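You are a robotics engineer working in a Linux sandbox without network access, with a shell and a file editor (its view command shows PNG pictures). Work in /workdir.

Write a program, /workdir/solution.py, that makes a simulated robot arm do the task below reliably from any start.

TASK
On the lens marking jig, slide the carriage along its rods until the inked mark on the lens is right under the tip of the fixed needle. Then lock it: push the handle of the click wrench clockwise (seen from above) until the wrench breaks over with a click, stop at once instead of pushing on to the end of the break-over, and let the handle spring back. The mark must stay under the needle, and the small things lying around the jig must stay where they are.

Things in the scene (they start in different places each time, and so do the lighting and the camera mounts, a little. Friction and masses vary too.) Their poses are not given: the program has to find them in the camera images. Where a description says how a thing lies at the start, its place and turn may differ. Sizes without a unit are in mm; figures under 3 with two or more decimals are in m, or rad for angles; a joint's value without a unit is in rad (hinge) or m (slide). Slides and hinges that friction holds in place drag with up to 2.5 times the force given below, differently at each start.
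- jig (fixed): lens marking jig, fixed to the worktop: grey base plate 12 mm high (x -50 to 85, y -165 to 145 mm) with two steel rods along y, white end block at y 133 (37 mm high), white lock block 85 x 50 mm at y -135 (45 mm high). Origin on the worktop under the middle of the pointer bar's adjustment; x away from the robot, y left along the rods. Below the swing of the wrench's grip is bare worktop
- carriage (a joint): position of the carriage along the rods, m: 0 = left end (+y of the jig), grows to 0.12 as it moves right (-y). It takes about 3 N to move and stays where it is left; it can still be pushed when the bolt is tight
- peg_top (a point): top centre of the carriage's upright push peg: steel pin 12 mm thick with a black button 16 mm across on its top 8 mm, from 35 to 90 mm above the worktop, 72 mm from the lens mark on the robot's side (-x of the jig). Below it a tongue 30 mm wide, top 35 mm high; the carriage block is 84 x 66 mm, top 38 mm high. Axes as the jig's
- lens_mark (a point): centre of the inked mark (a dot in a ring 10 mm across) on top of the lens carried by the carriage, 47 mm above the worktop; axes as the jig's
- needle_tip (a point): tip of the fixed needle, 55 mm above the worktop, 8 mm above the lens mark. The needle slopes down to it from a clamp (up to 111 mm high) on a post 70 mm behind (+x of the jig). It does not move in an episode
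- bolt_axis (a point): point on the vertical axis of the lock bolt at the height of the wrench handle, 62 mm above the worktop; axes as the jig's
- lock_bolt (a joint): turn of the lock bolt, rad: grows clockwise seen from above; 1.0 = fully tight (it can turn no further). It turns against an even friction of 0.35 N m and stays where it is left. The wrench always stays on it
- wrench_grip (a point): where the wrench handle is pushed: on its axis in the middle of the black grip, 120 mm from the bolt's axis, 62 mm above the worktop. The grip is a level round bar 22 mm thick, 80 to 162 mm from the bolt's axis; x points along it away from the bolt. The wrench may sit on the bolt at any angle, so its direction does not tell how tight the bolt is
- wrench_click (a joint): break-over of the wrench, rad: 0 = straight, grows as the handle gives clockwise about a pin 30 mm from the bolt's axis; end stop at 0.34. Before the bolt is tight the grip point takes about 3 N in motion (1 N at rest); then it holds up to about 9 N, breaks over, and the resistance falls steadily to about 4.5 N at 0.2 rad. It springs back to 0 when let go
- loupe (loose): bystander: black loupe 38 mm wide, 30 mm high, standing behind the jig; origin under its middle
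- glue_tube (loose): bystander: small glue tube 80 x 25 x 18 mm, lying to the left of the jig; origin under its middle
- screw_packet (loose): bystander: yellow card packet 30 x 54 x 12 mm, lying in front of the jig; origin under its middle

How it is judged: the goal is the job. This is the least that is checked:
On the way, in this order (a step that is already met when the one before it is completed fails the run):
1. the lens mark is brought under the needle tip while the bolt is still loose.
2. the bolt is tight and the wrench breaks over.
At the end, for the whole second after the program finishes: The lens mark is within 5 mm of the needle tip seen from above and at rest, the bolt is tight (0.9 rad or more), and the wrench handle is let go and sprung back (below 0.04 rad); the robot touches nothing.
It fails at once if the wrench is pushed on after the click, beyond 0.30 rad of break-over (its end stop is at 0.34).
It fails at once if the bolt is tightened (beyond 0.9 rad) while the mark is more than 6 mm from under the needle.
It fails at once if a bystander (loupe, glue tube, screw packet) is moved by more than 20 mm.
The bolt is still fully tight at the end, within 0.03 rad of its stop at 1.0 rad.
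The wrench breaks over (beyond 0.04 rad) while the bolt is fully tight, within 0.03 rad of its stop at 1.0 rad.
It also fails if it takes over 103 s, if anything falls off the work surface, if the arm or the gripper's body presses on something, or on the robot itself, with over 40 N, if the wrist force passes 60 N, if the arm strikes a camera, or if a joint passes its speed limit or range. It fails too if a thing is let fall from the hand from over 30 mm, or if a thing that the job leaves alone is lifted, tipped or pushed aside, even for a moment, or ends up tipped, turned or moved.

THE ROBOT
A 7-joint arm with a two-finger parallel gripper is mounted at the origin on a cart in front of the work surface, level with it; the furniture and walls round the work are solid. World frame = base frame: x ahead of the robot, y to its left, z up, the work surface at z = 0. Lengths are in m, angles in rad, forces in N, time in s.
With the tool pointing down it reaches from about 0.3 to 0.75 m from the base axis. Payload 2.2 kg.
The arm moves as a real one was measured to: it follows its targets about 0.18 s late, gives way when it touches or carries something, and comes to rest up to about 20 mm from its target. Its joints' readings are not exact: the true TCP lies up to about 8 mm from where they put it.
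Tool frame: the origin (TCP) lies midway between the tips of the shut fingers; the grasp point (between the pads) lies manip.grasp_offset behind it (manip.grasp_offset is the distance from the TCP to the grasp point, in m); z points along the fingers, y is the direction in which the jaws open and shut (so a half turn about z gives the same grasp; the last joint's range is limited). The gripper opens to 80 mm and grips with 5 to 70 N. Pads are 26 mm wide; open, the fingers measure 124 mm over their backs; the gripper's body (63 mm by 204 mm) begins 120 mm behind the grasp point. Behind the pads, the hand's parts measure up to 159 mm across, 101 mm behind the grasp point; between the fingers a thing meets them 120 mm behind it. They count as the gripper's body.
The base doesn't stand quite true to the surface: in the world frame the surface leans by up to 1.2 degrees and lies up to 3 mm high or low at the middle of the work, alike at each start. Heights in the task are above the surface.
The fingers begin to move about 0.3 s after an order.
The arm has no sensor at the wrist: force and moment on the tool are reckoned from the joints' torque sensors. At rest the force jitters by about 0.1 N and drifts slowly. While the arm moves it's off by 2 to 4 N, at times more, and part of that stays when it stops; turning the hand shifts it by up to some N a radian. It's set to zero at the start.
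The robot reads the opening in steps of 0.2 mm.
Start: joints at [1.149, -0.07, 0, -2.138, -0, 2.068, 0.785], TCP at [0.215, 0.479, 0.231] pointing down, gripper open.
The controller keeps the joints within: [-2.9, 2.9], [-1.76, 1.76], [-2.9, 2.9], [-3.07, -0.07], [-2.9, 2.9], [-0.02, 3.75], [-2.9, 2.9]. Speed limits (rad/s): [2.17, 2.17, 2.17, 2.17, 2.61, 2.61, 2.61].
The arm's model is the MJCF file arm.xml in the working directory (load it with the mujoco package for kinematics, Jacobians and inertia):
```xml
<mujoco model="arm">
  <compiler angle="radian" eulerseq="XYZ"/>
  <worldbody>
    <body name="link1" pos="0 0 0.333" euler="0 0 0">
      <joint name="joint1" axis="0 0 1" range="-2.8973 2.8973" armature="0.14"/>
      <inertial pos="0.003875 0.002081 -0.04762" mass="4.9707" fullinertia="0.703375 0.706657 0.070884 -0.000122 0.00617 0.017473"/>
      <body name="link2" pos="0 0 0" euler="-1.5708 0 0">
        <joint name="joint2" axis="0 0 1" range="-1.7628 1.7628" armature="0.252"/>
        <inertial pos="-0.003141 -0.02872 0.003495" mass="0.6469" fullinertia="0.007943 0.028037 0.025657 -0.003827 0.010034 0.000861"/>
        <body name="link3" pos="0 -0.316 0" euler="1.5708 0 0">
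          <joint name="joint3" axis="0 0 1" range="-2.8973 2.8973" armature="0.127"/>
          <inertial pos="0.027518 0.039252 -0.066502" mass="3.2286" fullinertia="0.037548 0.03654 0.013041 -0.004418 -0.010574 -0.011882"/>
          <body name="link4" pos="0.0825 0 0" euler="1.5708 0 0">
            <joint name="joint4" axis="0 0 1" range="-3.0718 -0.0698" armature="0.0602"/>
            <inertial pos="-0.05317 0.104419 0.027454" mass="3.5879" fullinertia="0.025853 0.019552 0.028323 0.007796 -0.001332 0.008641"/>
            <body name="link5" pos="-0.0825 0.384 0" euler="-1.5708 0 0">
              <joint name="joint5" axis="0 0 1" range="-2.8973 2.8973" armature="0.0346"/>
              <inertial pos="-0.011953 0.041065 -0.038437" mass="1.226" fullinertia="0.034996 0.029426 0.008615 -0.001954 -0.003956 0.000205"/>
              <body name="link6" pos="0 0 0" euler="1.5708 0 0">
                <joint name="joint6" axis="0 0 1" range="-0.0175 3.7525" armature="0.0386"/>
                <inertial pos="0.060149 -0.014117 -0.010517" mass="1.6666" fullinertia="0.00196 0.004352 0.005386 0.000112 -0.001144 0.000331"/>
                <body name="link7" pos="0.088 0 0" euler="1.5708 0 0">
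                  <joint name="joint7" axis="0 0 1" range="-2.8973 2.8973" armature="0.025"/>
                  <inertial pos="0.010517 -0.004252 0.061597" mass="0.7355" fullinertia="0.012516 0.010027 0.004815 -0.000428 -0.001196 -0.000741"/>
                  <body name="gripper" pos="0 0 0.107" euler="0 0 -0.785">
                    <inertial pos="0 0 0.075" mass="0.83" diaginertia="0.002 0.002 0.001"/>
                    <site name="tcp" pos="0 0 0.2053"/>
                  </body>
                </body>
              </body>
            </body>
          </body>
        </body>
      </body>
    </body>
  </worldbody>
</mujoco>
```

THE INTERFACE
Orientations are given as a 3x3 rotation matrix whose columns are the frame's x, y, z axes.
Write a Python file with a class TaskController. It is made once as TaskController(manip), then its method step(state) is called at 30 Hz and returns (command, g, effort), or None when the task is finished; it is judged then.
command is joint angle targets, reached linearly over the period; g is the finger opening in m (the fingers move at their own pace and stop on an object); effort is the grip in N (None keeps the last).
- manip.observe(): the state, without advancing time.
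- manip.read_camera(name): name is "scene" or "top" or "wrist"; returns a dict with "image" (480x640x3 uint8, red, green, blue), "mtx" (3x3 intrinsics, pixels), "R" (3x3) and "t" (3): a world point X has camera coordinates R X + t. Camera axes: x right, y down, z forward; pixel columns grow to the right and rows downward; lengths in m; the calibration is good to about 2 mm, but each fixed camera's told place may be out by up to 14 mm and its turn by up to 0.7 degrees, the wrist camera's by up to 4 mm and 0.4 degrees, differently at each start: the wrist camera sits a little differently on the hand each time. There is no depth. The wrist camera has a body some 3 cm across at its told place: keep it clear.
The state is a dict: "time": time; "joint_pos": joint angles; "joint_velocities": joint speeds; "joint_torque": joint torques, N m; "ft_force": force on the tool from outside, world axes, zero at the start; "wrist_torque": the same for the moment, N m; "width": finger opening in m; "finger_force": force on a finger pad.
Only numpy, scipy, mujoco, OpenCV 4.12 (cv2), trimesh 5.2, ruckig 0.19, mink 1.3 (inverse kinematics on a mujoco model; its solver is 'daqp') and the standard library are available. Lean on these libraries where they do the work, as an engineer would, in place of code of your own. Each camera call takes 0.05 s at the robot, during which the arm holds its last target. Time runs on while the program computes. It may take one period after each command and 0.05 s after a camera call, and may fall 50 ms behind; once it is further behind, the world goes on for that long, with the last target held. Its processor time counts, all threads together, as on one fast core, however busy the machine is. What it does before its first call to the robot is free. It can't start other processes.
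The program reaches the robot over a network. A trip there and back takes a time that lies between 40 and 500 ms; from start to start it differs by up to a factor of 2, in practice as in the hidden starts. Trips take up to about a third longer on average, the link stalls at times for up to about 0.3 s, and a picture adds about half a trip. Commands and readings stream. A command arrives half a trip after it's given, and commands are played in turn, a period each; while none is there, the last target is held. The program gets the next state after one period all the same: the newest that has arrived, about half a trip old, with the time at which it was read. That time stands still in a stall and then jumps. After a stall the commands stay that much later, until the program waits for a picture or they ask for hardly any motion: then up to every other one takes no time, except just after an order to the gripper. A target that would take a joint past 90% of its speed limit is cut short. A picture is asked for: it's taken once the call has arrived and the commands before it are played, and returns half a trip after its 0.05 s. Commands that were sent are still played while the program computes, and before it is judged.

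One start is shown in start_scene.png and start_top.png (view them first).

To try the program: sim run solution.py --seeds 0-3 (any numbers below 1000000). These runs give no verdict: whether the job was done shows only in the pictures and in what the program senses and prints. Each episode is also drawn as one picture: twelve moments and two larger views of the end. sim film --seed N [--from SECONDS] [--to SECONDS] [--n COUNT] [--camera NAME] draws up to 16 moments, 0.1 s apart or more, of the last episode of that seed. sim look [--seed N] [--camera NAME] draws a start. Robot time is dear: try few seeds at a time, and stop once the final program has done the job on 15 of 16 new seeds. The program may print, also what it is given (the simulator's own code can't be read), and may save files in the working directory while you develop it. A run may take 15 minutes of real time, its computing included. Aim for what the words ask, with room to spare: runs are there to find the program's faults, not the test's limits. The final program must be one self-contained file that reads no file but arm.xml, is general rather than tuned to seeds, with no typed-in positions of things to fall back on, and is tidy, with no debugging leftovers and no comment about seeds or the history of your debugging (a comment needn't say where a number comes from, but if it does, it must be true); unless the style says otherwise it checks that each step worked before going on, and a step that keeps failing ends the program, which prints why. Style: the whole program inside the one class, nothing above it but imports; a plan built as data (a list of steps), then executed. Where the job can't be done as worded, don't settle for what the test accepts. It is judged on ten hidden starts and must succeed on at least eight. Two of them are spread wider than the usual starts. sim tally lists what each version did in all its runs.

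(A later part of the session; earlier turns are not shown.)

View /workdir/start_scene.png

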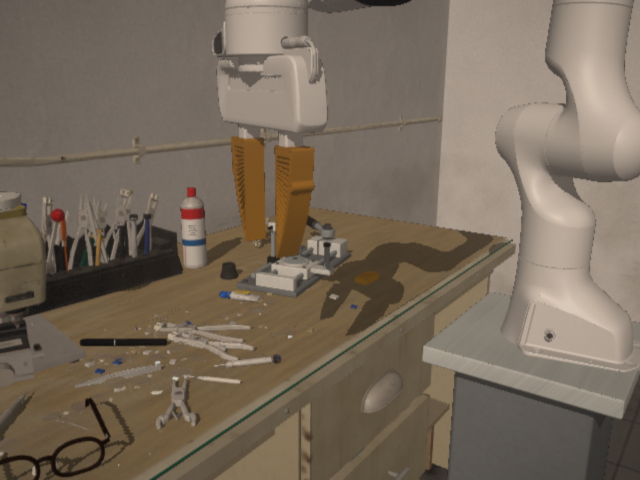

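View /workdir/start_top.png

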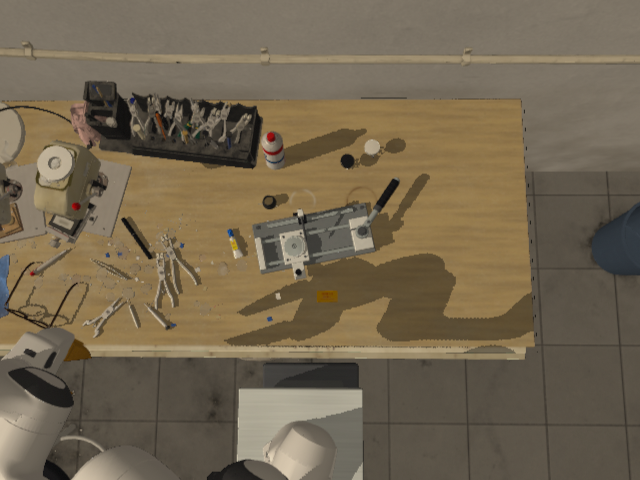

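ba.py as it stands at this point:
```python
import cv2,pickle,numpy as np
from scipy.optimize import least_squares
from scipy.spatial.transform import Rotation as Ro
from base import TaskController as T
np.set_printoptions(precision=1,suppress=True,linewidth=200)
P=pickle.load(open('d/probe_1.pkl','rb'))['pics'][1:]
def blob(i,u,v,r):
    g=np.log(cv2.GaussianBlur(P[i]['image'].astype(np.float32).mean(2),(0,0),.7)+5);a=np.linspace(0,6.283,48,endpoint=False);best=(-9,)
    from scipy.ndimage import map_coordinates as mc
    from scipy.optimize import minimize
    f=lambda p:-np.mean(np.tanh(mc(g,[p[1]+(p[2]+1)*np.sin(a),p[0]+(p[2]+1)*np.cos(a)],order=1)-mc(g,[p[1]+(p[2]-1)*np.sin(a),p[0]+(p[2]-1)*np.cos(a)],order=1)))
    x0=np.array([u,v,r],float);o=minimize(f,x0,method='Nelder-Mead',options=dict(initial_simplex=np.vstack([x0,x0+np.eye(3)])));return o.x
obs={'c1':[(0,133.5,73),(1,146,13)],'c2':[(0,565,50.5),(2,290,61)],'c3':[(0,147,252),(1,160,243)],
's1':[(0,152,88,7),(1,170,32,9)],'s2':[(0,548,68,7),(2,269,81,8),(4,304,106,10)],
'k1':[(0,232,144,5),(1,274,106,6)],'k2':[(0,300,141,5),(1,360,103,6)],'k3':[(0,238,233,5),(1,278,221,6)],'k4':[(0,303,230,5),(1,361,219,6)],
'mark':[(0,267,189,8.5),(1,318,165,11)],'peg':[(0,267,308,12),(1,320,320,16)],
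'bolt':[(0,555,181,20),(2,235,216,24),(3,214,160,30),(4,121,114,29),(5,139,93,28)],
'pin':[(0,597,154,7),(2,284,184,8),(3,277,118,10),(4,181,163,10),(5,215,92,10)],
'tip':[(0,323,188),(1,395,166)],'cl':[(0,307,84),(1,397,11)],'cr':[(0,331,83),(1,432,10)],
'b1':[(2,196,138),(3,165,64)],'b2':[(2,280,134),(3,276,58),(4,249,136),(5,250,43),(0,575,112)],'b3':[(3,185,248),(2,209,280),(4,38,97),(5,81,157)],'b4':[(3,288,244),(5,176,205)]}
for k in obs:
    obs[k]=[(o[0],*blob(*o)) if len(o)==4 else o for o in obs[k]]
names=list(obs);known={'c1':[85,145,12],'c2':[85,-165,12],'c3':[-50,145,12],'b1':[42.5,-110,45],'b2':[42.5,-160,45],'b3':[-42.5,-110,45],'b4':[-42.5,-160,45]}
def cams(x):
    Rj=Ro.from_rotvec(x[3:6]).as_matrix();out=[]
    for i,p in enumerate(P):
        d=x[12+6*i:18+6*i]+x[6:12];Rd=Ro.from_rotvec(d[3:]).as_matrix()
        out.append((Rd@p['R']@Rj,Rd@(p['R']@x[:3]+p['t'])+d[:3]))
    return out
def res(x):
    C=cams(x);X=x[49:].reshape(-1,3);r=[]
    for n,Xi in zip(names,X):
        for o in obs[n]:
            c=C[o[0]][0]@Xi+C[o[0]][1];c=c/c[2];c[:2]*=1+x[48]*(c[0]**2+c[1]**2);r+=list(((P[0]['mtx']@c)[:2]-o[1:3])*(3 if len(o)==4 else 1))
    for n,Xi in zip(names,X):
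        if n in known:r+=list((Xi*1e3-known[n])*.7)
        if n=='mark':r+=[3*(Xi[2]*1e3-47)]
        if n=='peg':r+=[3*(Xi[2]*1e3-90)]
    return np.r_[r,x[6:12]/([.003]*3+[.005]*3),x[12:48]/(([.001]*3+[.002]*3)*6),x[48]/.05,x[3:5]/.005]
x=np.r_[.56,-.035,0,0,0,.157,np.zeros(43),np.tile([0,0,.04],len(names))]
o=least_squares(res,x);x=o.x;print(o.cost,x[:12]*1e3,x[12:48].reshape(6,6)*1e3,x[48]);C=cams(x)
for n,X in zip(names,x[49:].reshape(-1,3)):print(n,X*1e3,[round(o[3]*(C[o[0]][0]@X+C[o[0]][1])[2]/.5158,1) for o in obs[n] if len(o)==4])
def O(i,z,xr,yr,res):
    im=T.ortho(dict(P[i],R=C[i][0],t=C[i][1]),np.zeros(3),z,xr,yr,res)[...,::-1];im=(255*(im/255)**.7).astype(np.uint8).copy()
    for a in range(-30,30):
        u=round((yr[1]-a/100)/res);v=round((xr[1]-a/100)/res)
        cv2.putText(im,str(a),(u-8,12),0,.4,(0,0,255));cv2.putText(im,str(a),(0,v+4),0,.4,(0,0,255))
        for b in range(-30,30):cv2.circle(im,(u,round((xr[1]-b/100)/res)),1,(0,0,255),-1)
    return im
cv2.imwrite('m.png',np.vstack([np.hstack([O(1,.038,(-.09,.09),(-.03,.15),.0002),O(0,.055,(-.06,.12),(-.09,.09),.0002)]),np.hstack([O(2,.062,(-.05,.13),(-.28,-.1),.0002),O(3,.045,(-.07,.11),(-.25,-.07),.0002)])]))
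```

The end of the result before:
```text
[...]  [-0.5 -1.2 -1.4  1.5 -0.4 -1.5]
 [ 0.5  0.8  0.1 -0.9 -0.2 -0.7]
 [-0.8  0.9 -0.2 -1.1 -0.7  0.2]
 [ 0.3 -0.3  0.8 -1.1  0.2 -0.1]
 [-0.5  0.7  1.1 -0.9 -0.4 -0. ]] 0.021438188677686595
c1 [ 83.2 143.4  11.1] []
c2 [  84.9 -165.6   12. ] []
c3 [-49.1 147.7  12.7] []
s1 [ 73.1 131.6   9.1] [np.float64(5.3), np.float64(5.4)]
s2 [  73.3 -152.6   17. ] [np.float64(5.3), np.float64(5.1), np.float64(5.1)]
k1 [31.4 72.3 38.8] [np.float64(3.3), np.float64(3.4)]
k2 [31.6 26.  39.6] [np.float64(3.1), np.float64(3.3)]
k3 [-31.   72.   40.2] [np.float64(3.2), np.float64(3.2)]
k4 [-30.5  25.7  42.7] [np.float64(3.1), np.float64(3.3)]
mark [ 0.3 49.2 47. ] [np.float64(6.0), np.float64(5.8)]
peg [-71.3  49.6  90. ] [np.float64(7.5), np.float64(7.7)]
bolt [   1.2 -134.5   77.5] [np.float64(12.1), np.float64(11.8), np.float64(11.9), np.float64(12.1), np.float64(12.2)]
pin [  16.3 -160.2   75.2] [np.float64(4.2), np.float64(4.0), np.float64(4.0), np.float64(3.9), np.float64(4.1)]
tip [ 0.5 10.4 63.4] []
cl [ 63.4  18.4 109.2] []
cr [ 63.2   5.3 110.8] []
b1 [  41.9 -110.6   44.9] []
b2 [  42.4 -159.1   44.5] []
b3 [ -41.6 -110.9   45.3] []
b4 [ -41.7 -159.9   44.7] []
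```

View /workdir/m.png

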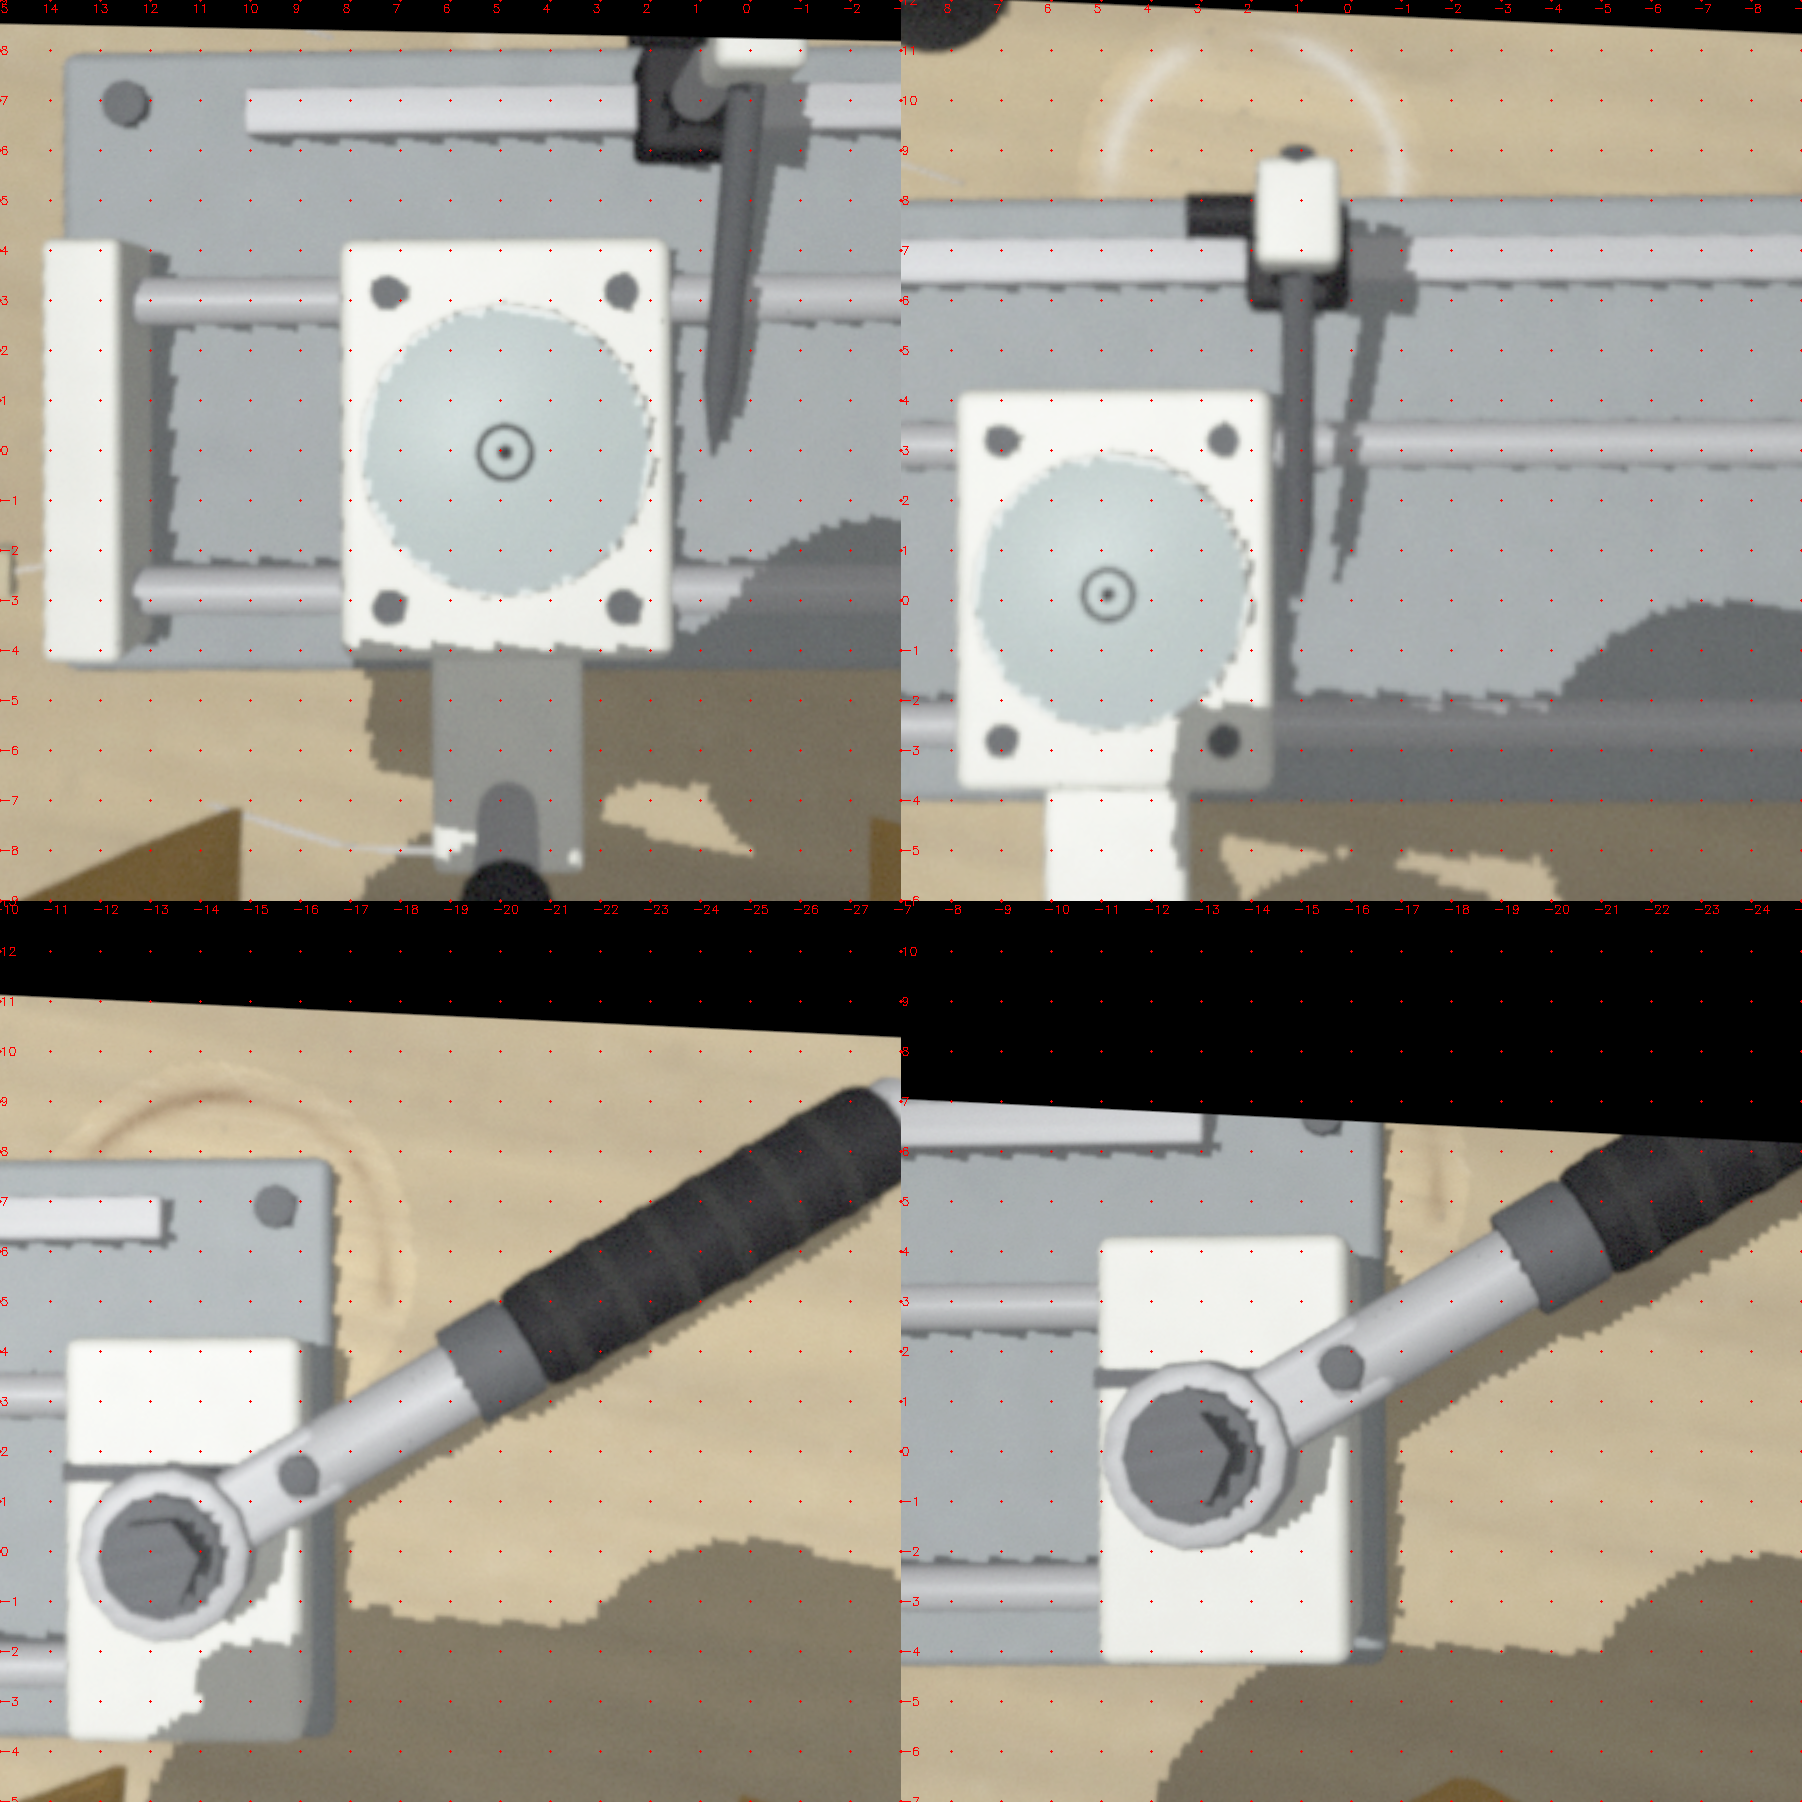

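```bash
cd /workdir; cat > solution.py <<'E'
import cv2
import mujoco
import numpy as np
from scipy.spatial.transform import Rotation


class TaskController:
    """Slides the lens mark under the needle, then locks the carriage with the click wrench.

    A pose is (x, y, z, yaw) in the world frame; the hand always points down. The origin of a
    part lies on the worktop. Parts are located by fitting their edges to a wrist picture. An
    edge is a row (point, direction towards the higher image value, image channel).
    """

    DT = 1 / 30
    LIGHT, WARMTH = 0, 1        # image channels: log brightness, log of red over blue

    PEG_X = -0.072              # from the lens mark
    BOLT_Y = -0.135             # in the jig's frame
    PIN_RADIUS = 0.030          # from the bolt's axis to the break-over pin

    SURVEY_HEIGHT = 0.22        # heights of the TCP above the worktop
    TRAVEL_HEIGHT = 0.15
    HOVER_HEIGHT = 0.115
    PEG_HEIGHT = 0.066
    PUSH_HEIGHT = 0.044

    PEG_OPENING = 0.05
    PEG_GRIP = 20.0
    MARK_AIM = 0.0008           # sliding stops this close to the needle
    MARK_TOLERANCE = 0.002      # accepted once the peg is let go

    PUSH_RADIUS = 0.117         # TCP along the handle: a finger then meets the grip's middle
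    PUSH_CLEARANCE = 0.040      # TCP beside the handle's axis while it is lowered
    PUSH_CONTACT = 0.025        # the same when a finger touches the grip
    PUSH_SKEW = 0.56            # turn of the hand that keeps the bolt and the pin in view
    PUSH_STEP = 0.004           # advance between two looks at the wrench
    CLICKED = 0.065             # break-over that counts as the click
    STRAIGHT = 0.03             # break-over that counts as sprung back
    PUSH_DEADLINE = 94.0        # leaves time to let go of the wrench

    class StepFailed(Exception):
        """A step did not have its effect; the message says why."""

    def __init__(self, manip):
        cv2.setNumThreads(1)
        self.manip = manip
        self.model = mujoco.MjModel.from_xml_path("arm.xml")
        self.data = mujoco.MjData(self.model)
        self.edges = self.part_edges()

        self.state = None
        self.joints = None          # commanded joint angles
        self.command = None         # commanded pose of the TCP
        self.opening = 0.08
        self.jig = self.carriage = self.needle = self.wrench = None
        self.click_zero = 0.0       # break-over read from the untouched wrench

        plan = [
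            # (what, action, tries)
            ("find the jig", self.find_jig, 3),
            ("survey the jig", self.survey_jig, 3),
            ("slide the mark under the needle", self.align_mark, 3),
            ("find the wrench", self.find_wrench, 3),
            ("lower the fingers beside the grip", self.reach_grip, 2),
            ("push the wrench until it clicks", self.push_to_click, 1),
            ("let the handle spring back", self.release_wrench, 2),
            ("check the mark", self.check_mark, 2),
        ]
        self.execution = self.execute(plan)

    def step(self, state):
        self.state = state
        if self.joints is None:
            self.joints = np.array(state["joint_pos"])
            self.command = self.tcp()
        try:
            next(self.execution)
        except StopIteration:
            return None
        return self.joints, self.opening, self.PEG_GRIP

    def execute(self, plan):
        """Run the plan, yielding once per control period."""
        for what, action, tries in plan:
            for attempt in range(1, tries + 1):
                try:
                    yield from action()
                    break
                except self.StepFailed as reason:
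                    print(f"Could not {what} (try {attempt} of {tries}): {reason}.")
            else:
                print("Giving up.")
                yield from self.rise()
                return
        print("Done.")

    # ---------------------------------------------------------------- steps

    def find_jig(self):
        """Match the grey base plate against the wooden worktop in the top picture."""
        yield
        view = self.look("top")
        cell = 0.003
        x, y = np.meshgrid(np.arange(0.1, 0.95, cell), np.arange(-0.55, 0.55, cell), indexing="ij")
        pixels = self.project(view, np.stack([x, y, np.full_like(x, 0.02)], axis=-1))
        colour = cv2.remap(view["image"], pixels, None, cv2.INTER_LINEAR).astype(np.float32)
        yellow, blue = colour[..., :2].mean(axis=2), colour[..., 2]
        in_reach = (x > 0.3) & (np.hypot(x, y) < 0.75)
        greyness = blue - yellow * np.median((blue / (yellow + 1))[in_reach])

        rows, columns = 60, 70
        dx, dy = np.mgrid[-rows:rows + 1, -columns:columns + 1] * cell
        best = -1.0
        for yaw in np.radians(np.arange(-50, 51, 2)):
            u, v = np.cos(yaw) * dx + np.sin(yaw) * dy, np.cos(yaw) * dy - np.sin(yaw) * dx
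            plate = ((u > -0.05) & (u < 0.085) & (v > -0.165) & (v < 0.145)).astype(np.float32)
            scores = cv2.matchTemplate(greyness, plate, cv2.TM_CCOEFF_NORMED)
            _, score, _, (column, row) = cv2.minMaxLoc(scores)
            if score > best:
                origin = row + rows, column + columns
                best, self.jig = score, np.array([x[origin], y[origin], 0.0, yaw])
        self.require(best > 0.5, f"nothing looks like its base plate (match {best:.2f})")

    def survey_jig(self):
        """Locate the jig, the carriage and the needle from above."""
        yield from self.move(self.shifted(self.jig, x=-0.02, z=self.SURVEY_HEIGHT), speed=0.25)
        yield from self.rest()
        self.locate_parts(self.look("wrist"))

    def align_mark(self):
        """Take the peg, slide the carriage, let go and see where the mark has stayed."""
        try:
            yield from self.grasp_peg()
            yield from self.slide_carriage()
        except self.StepFailed:
            yield from self.release_peg()
            raise
        yield from self.release_peg()
        gap = self.mark_gap(self.look("wrist"))
        self.require(abs(gap) < self.MARK_TOLERANCE, f"it is {gap * 1000:.1f} mm off")

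    def grasp_peg(self):
        self.opening = self.PEG_OPENING
        if self.tcp()[2] > self.carriage[2] + self.HOVER_HEIGHT:
            yield from self.move(self.shifted(self.carriage, x=self.PEG_X, z=self.HOVER_HEIGHT))
            yield from self.rest()
        self.mark_gap(self.look("wrist"))
        yield from self.reach(self.shifted(self.carriage, x=self.PEG_X, z=self.PEG_HEIGHT))
        yield from self.set_fingers(0.0)
        width = self.state["width"]
        self.require(0.008 < width < 0.022, f"the fingers shut to {width * 1000:.0f} mm, not on the peg")

    def slide_carriage(self):
        """Close most of the gap that is seen, again and again, since the arm gives way."""
        for _ in range(8):
            gap = self.mark_gap(self.look("wrist"))
            if abs(gap) < self.MARK_AIM:
                break
            start = self.tcp()
            stroke = self.shifted(self.jig, y=0.9 * gap) - self.jig
            yield from self.move(self.command + stroke, speed=0.035, max_force=25.0)
            yield from self.rest()
            self.carriage[:2] += (self.tcp() - start)[:2]

    def release_peg(self):
        """Take the arm's load off the peg, then open the fingers."""
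        yield from self.move(np.r_[self.tcp()[:2], self.command[2:]])
        yield from self.set_fingers(self.PEG_OPENING)
        self.require(self.state["width"] > 0.04, "the fingers did not open")

    def find_wrench(self):
        """Look down on the lock block and find the direction of the handle."""
        yield from self.rise()
        yield from self.move(self.shifted(self.jig, x=-0.01, y=self.BOLT_Y - 0.05, z=0.17))
        self.opening = 0.0
        yield from self.rest()
        self.locate_wrench(self.look("wrist"))

    def reach_grip(self):
        """Bring the shut fingers down on the anticlockwise side of the grip."""
        yield from self.rise(self.HOVER_HEIGHT)
        yield from self.move(self.beside_grip(self.PUSH_CLEARANCE, self.HOVER_HEIGHT))
        yield from self.rest()
        self.break_over(self.look("wrist"), slack=0.012)
        yield from self.reach(self.beside_grip(self.PUSH_CLEARANCE, self.PUSH_HEIGHT))
        self.click_zero += self.break_over(self.look("wrist"))
        self.require(abs(self.click_zero) < 0.1, "the untouched wrench does not look straight")

    def push_to_click(self):
        """Push in short strokes, watching the wrench's joint, and back off as soon as it gives."""
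        try:
            yield from self.turn_wrench()
        except self.StepFailed:
            yield from self.back_off()
            raise

    def turn_wrench(self):
        start_yaw = self.wrench[3]
        stroke = self.PUSH_CLEARANCE - self.PUSH_CONTACT
        while True:
            yield from self.move(self.swung(stroke), speed=0.03, max_force=25.0)
            yield from self.wait(0.2)
            click = self.break_over(self.look("wrist"))
            if click > self.CLICKED:
                print(f"Click: {click:.2f} rad of break-over after a turn of {start_yaw - self.wrench[3]:.2f} rad.")
                return
            self.require(start_yaw - self.wrench[3] < 1.2, "the bolt turns on without getting tight")
            self.require(self.state["time"] < self.PUSH_DEADLINE, "time is running out")
            stroke = self.PUSH_STEP

    def release_wrench(self):
        yield from self.back_off()
        yield from self.rest()
        click = self.break_over(self.look("wrist"))
        self.require(click < self.STRAIGHT, f"it is still broken over by {click:.2f} rad")

    def check_mark(self):
        yield from self.rise()
        yield from self.move(self.shifted(self.carriage, x=self.PEG_X, z=self.TRAVEL_HEIGHT))
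        yield from self.rest()
        gap = self.mark_gap(self.look("wrist"))
        self.require(abs(gap) < 2 * self.MARK_TOLERANCE, f"it is {gap * 1000:.1f} mm off")
        print(f"The mark is {abs(gap) * 1000:.1f} mm from under the needle.")

    def require(self, condition, reason):
        if not condition:
            raise self.StepFailed(reason)

    # ---------------------------------------------------------------- motion

    @staticmethod
    def shifted(pose, x=0.0, y=0.0, z=0.0, yaw=0.0):
        """The pose (or poses) at an offset given in the frame of `pose`."""
        c, s = np.cos(pose[3]), np.sin(pose[3])
        return pose + np.stack([c * x - s * y, s * x + c * y, z, yaw], axis=-1)

    @staticmethod
    def relative(frame, pose):
        """The offset of `pose` in `frame`; the inverse of `shifted`."""
        c, s = np.cos(frame[3]), np.sin(frame[3])
        x, y, z, yaw = pose - frame
        return np.array([c * x + s * y, c * y - s * x, z, yaw])

    def beside_grip(self, distance, height):
        return self.shifted(self.wrench, self.PUSH_RADIUS, distance, height, np.pi - self.PUSH_SKEW)

    def swung(self, stroke):
        """The command moved clockwise round the bolt, with its radius and height trimmed."""
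        along, _, height, _ = self.relative(self.wrench, self.tcp())
        error = np.array([self.PUSH_RADIUS - along, 0.0, self.PUSH_HEIGHT - height, 0.0])
        offset = self.relative(self.wrench, self.command) + np.clip(0.2 * error, -0.0007, 0.0007)
        return self.shifted(self.shifted(self.wrench, yaw=-stroke / self.PUSH_RADIUS), *offset)

    def back_off(self):
        clear = self.beside_grip(self.PUSH_CLEARANCE, self.PUSH_HEIGHT)
        yield from self.move(np.r_[clear[:2], self.command[2:]], speed=0.05)

    def forward(self, joints):
        self.data.qpos[:] = joints
        mujoco.mj_kinematics(self.model, self.data)
        mujoco.mj_comPos(self.model, self.data)
        site = self.data.site("tcp")
        return site.xpos.copy(), site.xmat.reshape(3, 3).copy()

    def tcp(self):
        """The measured pose of the TCP."""
        position, axes = self.forward(self.state["joint_pos"])
        return np.r_[position, np.arctan2(axes[1, 0], axes[0, 0])]

    def inverse(self, pose):
        """Joint angles near the last command that give `pose`, with joint 3 held."""
        c, s = np.cos(pose[3]), np.sin(pose[3])
        wanted = np.array([[c, s, 0], [s, -c, 0], [0, 0, -1]])
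        joints, jacobian = self.joints.copy(), np.zeros((6, 7))
        low, high = self.model.jnt_range.T
        for _ in range(12):
            position, axes = self.forward(joints)
            error = np.r_[pose[:3] - position, Rotation.from_matrix(wanted @ axes.T).as_rotvec()]
            if np.linalg.norm(error) < 2e-5:
                return joints
            mujoco.mj_jacSite(self.model, self.data, jacobian[:3], jacobian[3:], self.model.site("tcp").id)
            jacobian[:, 2] = 0.0
            change = jacobian.T @ np.linalg.solve(jacobian @ jacobian.T + 1e-4 * np.eye(6), error)
            joints = np.clip(joints + change, low + 0.05, high - 0.05)
        raise self.StepFailed(f"the pose {np.round(pose, 3)} is out of reach")

    def move(self, goal, speed=0.15, max_force=35.0):
        """Move the command smoothly along a line; stop if the force on the tool is too high."""
        start = self.command
        change = goal - start
        distance = np.linalg.norm(change[:3])
        duration = max(distance / speed, abs(change[3]), 2.5 * np.sqrt(distance), self.DT)
        for u in np.linspace(0, 1, int(np.ceil(duration / self.DT)) + 1)[1:]:
            force = np.linalg.norm(self.state["ft_force"])
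            self.require(force < max_force, f"the hand meets {force:.0f} N")
            pose = start + u * u * (3 - 2 * u) * change
            self.joints, self.command = self.inverse(pose), pose
            yield

    def reach(self, goal):
        """Bring the measured TCP to `goal`, making up for where the arm comes to rest."""
        for _ in range(3):
            target = np.r_[(self.command + goal - self.tcp())[:3], goal[3]]
            yield from self.move(target, speed=0.06, max_force=20.0)
            yield from self.rest()
            miss = np.linalg.norm((goal - self.tcp())[:3])
            if miss < 0.004:
                break
        self.require(miss < 0.009, f"the hand stays {miss * 1000:.0f} mm from its goal")

    def rise(self, height=TRAVEL_HEIGHT):
        yield from self.move(self.shifted(self.command, z=max(height - self.command[2], 0.0)))

    def wait(self, duration):
        for _ in range(round(duration / self.DT)):
            yield

    def until_steady(self, reading, tolerance, delay):
        """Wait out `delay`, then until `reading()` stops changing, by the robot's own clock."""
        start = self.state["time"]
        history = []
        while self.state["time"] < start + delay + 2.0:
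            now, value = self.state["time"], reading()
            history.append((now, value))
            earlier = [old for time, old in history if time < now - 0.15]
            if now > start + delay and np.linalg.norm(value - earlier[-1]) < tolerance:
                return
            yield

    def rest(self):
        yield from self.until_steady(lambda: self.tcp()[:3], 0.0004, delay=0.55)

    def set_fingers(self, opening):
        self.opening = opening
        yield
        yield from self.until_steady(lambda: self.state["width"], 0.0005, delay=1.1)

    # ---------------------------------------------------------------- vision

    def look(self, camera):
        view = dict(self.manip.read_camera(camera))
        self.state = self.manip.observe()
        red, green, blue = cv2.split(cv2.GaussianBlur(view["image"].astype(np.float32) + 12, (0, 0), 0.8))
        view["channels"] = cv2.merge([np.log(red + green + blue), 2 * np.log(red / blue)])
        return view

    @staticmethod
    def project(view, points):
        rays = points @ (view["mtx"] @ view["R"]).T + view["mtx"] @ view["t"]
        return (rays[..., :2] / rays[..., 2:]).astype(np.float32)

    @classmethod
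    def line(cls, start, end, towards, count, channel=LIGHT):
        points = np.linspace(start, end, count + 2)[1:-1] / 1000
        return np.hstack([points, np.tile([*towards, channel], (count, 1))])

    @classmethod
    def rectangle(cls, xs, ys, z, count, channel=LIGHT, outwards=-1):
        """Outline of a level rectangle (mm), by default lighter than what is round it."""
        sides = []
        for x, y, sign in zip(xs, ys, (-outwards, outwards)):
            sides.append(cls.line((x, ys[0], z), (x, ys[1], z), (sign, 0, 0), count, channel))
            sides.append(cls.line((xs[0], y, z), (xs[1], y, z), (0, sign, 0), count, channel))
        return np.vstack(sides)

    @classmethod
    def circle(cls, centre, radius, count, outwards=1):
        """Outline of a level disc (mm), by default darker than what is round it."""
        angles = np.linspace(0, 2 * np.pi, count, endpoint=False)
        spokes = np.c_[np.cos(angles), np.sin(angles), np.zeros(count)]
        return np.c_[(centre + radius * spokes) / 1000, outwards * spokes, np.full(count, cls.LIGHT)]

    @classmethod
    def part_edges(cls):
        """The edges of each part in its own frame, from its sizes in mm."""
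        both = (-1, 1)
        needle = [cls.line((12, 2.6 * s, 63), (58, 2.6 * s, 95), (0, s, 0), 24) for s in both]
        needle += [cls.line((2, 0.7 * s, 56), (12, 2.6 * s, 63), (0, s, 0), 6) for s in both]
        slider = [cls.line((65, 10 * s, 22), (75, 10 * s, 22), (0, s, 0), 8) for s in both]
        parts = {
            "jig": [cls.rectangle((-50, 85), (-165, 145), 12, 18, cls.WARMTH, outwards=1),
                    cls.rectangle((-42.5, 42.5), (-160, -110), 45, 6),
                    cls.rectangle((-42.5, 42.5), (125.5, 140.5), 37, 4)],
            "carriage": [cls.rectangle((-42, 42), (-33, 33), 38, 10),
                         cls.circle((-72, 0, 89), 8, 16),
                         *(cls.circle((31 * a, 23 * b, 40), 3.2, 8) for a in both for b in both)],
            "mark": [cls.circle((0, 0, 47), 5.8, 24), cls.circle((0, 0, 47), 4.4, 24, outwards=-1)],
            "pointer": [*needle, *slider, cls.rectangle((62, 79), (-7, 7), 111, 8)],
            "needle": needle,
            "bolt": [cls.circle((0, 0, 75), 12, 48)],
            "pin": [cls.circle((30, 0, 73), 4, 24)],
        }
        return {name: np.vstack(edges) for name, edges in parts.items()}

    def handle_edges(self, view, pin, length):
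        """Outline of the round collar and grip, up to `length` mm from the pin, as `view` sees it."""
        _, y, z, _ = self.relative(pin, np.r_[-view["R"].T @ view["t"], 0.0])
        across = np.array([0.0, z - 0.062, -y]) / np.hypot(z - 0.062, y)
        return np.vstack([self.line((near, 0, 62) + radius * side, (far, 0, 62) + radius * side, side, count)
                          for near, far, radius, count in ((37, 49, 10, 6), (52, length, 10.8, 20))
                          for side in (across, -across)])

    def contrast(self, view, edges, poses, width):
        """For each pose, how clearly the picture changes across the edges (-1 to 1)."""
        x, y, z = np.vstack([edges[:, :3] + sign * width * edges[:, 3:6] for sign in (1, -1)]).T
        c, s = np.cos(poses[:, 3:]), np.sin(poses[:, 3:])
        points = np.stack(np.broadcast_arrays(c * x - s * y, s * x + c * y, z), axis=-1) + poses[:, None, :3]
        values = cv2.remap(view["channels"], self.project(view, points), None, cv2.INTER_LINEAR,
                           borderValue=(np.nan, np.nan))
        count = len(edges)
        jumps = (values[:, :count] - values[:, count:])[:, np.arange(count), edges[:, 6].astype(int)]
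        in_view = np.isfinite(jumps).sum(axis=1)
        return np.nansum(jumps / (np.abs(jumps) + 0.5), axis=1) / np.maximum(in_view, count / 2)

    def fit(self, view, name, pose, span, cell, edges=None):
        """The best pose of a part within `span` of `pose`, on ever finer grids.

        `span` is in the part's frame; `cell` is the spacing of the first grid.
        """
        edges = self.edges[name] if edges is None else edges
        size = np.hypot(edges[:, 0], edges[:, 1]).max()
        scale = np.array([1.0, 1.0, 3.0, 1.0 / size])
        counts = np.ceil(np.array(span) / (cell * scale))
        while cell > 0.00005:
            grid = np.meshgrid(*(np.arange(-n, n + 1) * cell * k for n, k in zip(counts, scale)))
            poses = self.shifted(pose, *(axis.ravel() for axis in grid))
            scores = self.contrast(view, edges, poses, max(cell, 0.0007))
            pose = poses[np.argmax(scores)]
            counts, cell = np.minimum(counts, 2), cell / 2
        self.require(scores.max() > 0.15, f"the {name} is not seen (contrast {scores.max():.2f})")
        return pose

    def locate_parts(self, view):
        self.jig = self.fit(view, "jig", self.jig, (0.036, 0.036, 0.005, 0.07), 0.004)
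        on_rods = self.shifted(self.jig, y=0.025)
        self.carriage = self.fit(view, "carriage", on_rods, (0.002, 0.08, 0, 0), 0.0015)
        self.needle = self.fit(view, "pointer", self.jig, (0, 0.07, 0, 0), 0.001)

    def mark_gap(self, view):
        """How far the needle's tip lies to the left of the lens mark, along the rods."""
        self.carriage = self.fit(view, "carriage", self.carriage, (0.008, 0.012, 0.005, 0.02), 0.002)
        mark = self.fit(view, "mark", self.carriage, (0.002, 0.002, 0, 0), 0.0005)
        expected = self.shifted(mark, y=self.relative(mark, self.needle)[1])
        self.needle = self.fit(view, "needle", expected, (0, 0.004, 0, 0), 0.0005)
        return self.relative(mark, self.needle)[1]

    def locate_wrench(self, view):
        bolt = self.shifted(self.jig, y=self.BOLT_Y, yaw=-np.pi / 2)
        bolt = self.fit(view, "bolt", bolt, (0.01, 0.01, 0, 0), 0.001)
        grip = [self.line((82, 11 * s, 62), (160, 11 * s, 62), (0, s, 0), 20) for s in (-1, 1)]
        self.wrench = self.fit(view, "wrench", bolt, (0, 0, 0, 2.0), 0.002, np.vstack([*grip, self.edges["pin"]]))
        self.require(abs(self.break_over(view)) < 0.1, "its bolt, pin and grip do not line up")

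    def break_over(self, view, slack=0.005):
        """The angle between the wrench's head (bolt to pin) and its handle (pin to grip)."""
        bolt = self.fit(view, "bolt", self.wrench, (slack, slack, 0, 0), 0.001)
        pin = self.shifted(self.fit(view, "pin", bolt, (0.001, 0, 0, 0.25), 0.0007), x=self.PIN_RADIUS)
        head = self.shifted(bolt, yaw=np.arctan2(*self.relative(bolt, pin)[1::-1]))
        handle = self.fit(view, "handle", pin, (0, 0, 0, 0.35), 0.0007, self.handle_edges(view, pin, 72))
        self.wrench = head
        return head[3] - handle[3] - self.click_zero
E
cat > wrap.txt <<'E'

import pickle, os
np.set_printoptions(precision=1,suppress=True,linewidth=200)
_B=TaskController
class TaskController(_B):
    def __init__(s,m):
        super().__init__(m); s.log=[]; s.pics=[]; s.fits=[]; s.txt=[]
    def P(s,*a): s.txt.append('%.1f '%s.state['time']+' '.join(map(str,a)))
    def step(s,st):
        r=super().step(st)
        s.log.append(dict(st,cmd=s.command.copy(),tcp=s.tcp(),q=s.joints.copy()))
        if r is None:
            f='d/r%03d.pkl'%len(os.listdir('d')); print(f)
            pickle.dump(dict(log=s.log,pics=s.pics,fits=s.fits,txt=s.txt),open(f,'wb'))
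        return r
    def look(s,c):
        v=super().look(c); s.pics.append({k:v[k] for k in ('image','mtx','R','t')}|dict(time=s.state['time'])); s.sc=''; return v
    def contrast(s,v,e,p,w):
        r=super().contrast(v,e,p,w); s.last=(e,p[r.argmax()].copy(),r.max()); return r
    def fit(s,v,n,*a,**k):
        try: return super().fit(v,n,*a,**k)
        finally: s.fits.append((len(s.pics)-1,n,*s.last)); s.sc+=' %s %.2f'%(n[:3],s.last[2])
    def locate_parts(s,v):
        j=s.jig.copy(); super().locate_parts(v); s.P('jig',j*1e3,s.jig*1e3,s.relative(s.jig,s.carriage)*1e3,s.relative(s.jig,s.needle)*1e3,s.sc)
    def mark_gap(s,v):
        g=super().mark_gap(v); s.P('gap %.2f'%(g*1e3),'ndl',s.relative(s.jig,s.needle)*1e3,'tcp',s.relative(s.carriage,s.tcp())*1e3,'cmd',s.relative(s.carriage,s.command)[:3]*1e3,'F',s.state['ft_force'],'w %.1f'%(s.state['width']*1e3),s.sc); return g
    def break_over(s,v,**k):
        g=super().break_over(v,**k); s.P('click %.3f yaw %.3f'%(g,s.wrench[3]),s.wrench[:2]*1e3,'tcp',s.relative(s.wrench,s.tcp())[:3]*1e3,'cmd',s.relative(s.wrench,s.command)[:3]*1e3,'F',s.relative(s.wrench*[0,0,0,1],np.r_[s.state['ft_force'],0])[:3],s.sc); return g
E
cat > go.sh <<'E'
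cat solution.py wrap.txt > dev.py; sim run dev.py --seeds $1
E
cat > show.py <<'E'
import sys,pickle,cv2,numpy as np
from solution import TaskController as T
def draw(d,i):
    i%=len(d['pics']);p=d['pics'][i];im=p['image'][...,::-1].copy()
    for k,n,e,pose,sc in d['fits']:
        if k==i:
            for u in T.project(p,T.shifted(pose,*e[:,:3].T,0*e[:,0])[:,:3]): cv2.circle(im,tuple(int(a*16) for a in u),12,(0,0,255),-1,cv2.LINE_AA,4)
    cv2.putText(im,'%d t=%.1f'%(i,p.get('time',0)),(5,470),0,.6,(255,255,255));return im
def mont(ims):
    ims=ims+[ims[0]*0]*(-len(ims)%3);cv2.imwrite('m.png',np.vstack([np.hstack(ims[i:i+3]) for i in range(0,len(ims),3)]))
load=lambda n:pickle.load(open('d/r%03d.pkl'%int(n),'rb'))
if __name__=='__main__':
    if ':' in sys.argv[1]: mont([draw(load(a.split(':')[0]),int(i)) for a in sys.argv[1:] for i in a.split(':')[1].split(',')])
    else:
        for a in sys.argv[1:]: print('---',a);print('\n'.join(load(a)['txt']))
E
cat solution.py wrap.txt > dev.py; cat > off.py <<'E'
import pickle,time,numpy as np
from dev import TaskController as T
import show
P=pickle.load(open('d/probe_1.pkl','rb'))['pics']
class M:
    i=-1
    def read_camera(s,n): s.i+=1; return P[s.i]
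    def observe(s): return P[s.i]['st']
c=T(M());c.command=np.zeros(4);list(c.find_jig())
for f in (c.locate_parts,c.mark_gap,c.locate_wrench,c.break_over,c.break_over,c.break_over):
    t=time.time();f(c.look(''));print(time.time()-t)
print('\n'.join(c.txt));show.mont([show.draw(c.__dict__,i) for i in range(1,7)])
E
python off.py
```

View /workdir/m.png

```text
0.27248501777648926
0.021658897399902344
0.012107372283935547
0.006707191467285156
0.0068645477294921875
0.006782054901123047
4.9 jig [562.  -37.    0.  174.5] [558.1 -46.1  -2.1 193. ] [ 0.4 49.7  0.   0. ] [-0.  12.2  0.   0. ]  jig 0.26 car 0.40 poi 0.32
7.9 gap -38.66 ndl [ 1.3 13.7 -1.9 -0.8] tcp [-48.1  -3.7 142.5 -20. ] cmd [-540.1   99.7    3.9] F [ 4.1 -2.9 -0.4] w 79.9  car 0.44 mar 0.47 nee 0.27
11.3 click 0.002 yaw -0.850 [ 579.2 -177.1] tcp [ 24.9 -46.6 156.8] cmd [-515.5 -318.     2.1] F [ 4.8  0.9 -0.2]  bol 0.50 wre 0.58 bol 0.50 pin 0.49 han 0.57
13.8 click -0.001 yaw -0.847 [ 579.2 -175.1] tcp [  8.6 -72.7  99.4] cmd [-514.8 -318.     2.1] F [6.5 1.3 0.3]  bol 0.55 pin 0.53 han 0.59
17.3 click 0.013 yaw -0.850 [ 581.1 -179.1] tcp [112.8  -0.3 107.3] cmd [-518.2 -318.2    2.1] F [-2.6 -1.7 -0.8]  bol 0.52 pin 0.51 han 0.60
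26.8 click -0.006 yaw -0.852 [ 578.5 -177.4] tcp [ 73.8 -84.8 104.8] cmd [-514.4 -318.7    2.1] F [2.7 1.3 1. ]  bol 0.55 pin 0.55 han 0.61
```

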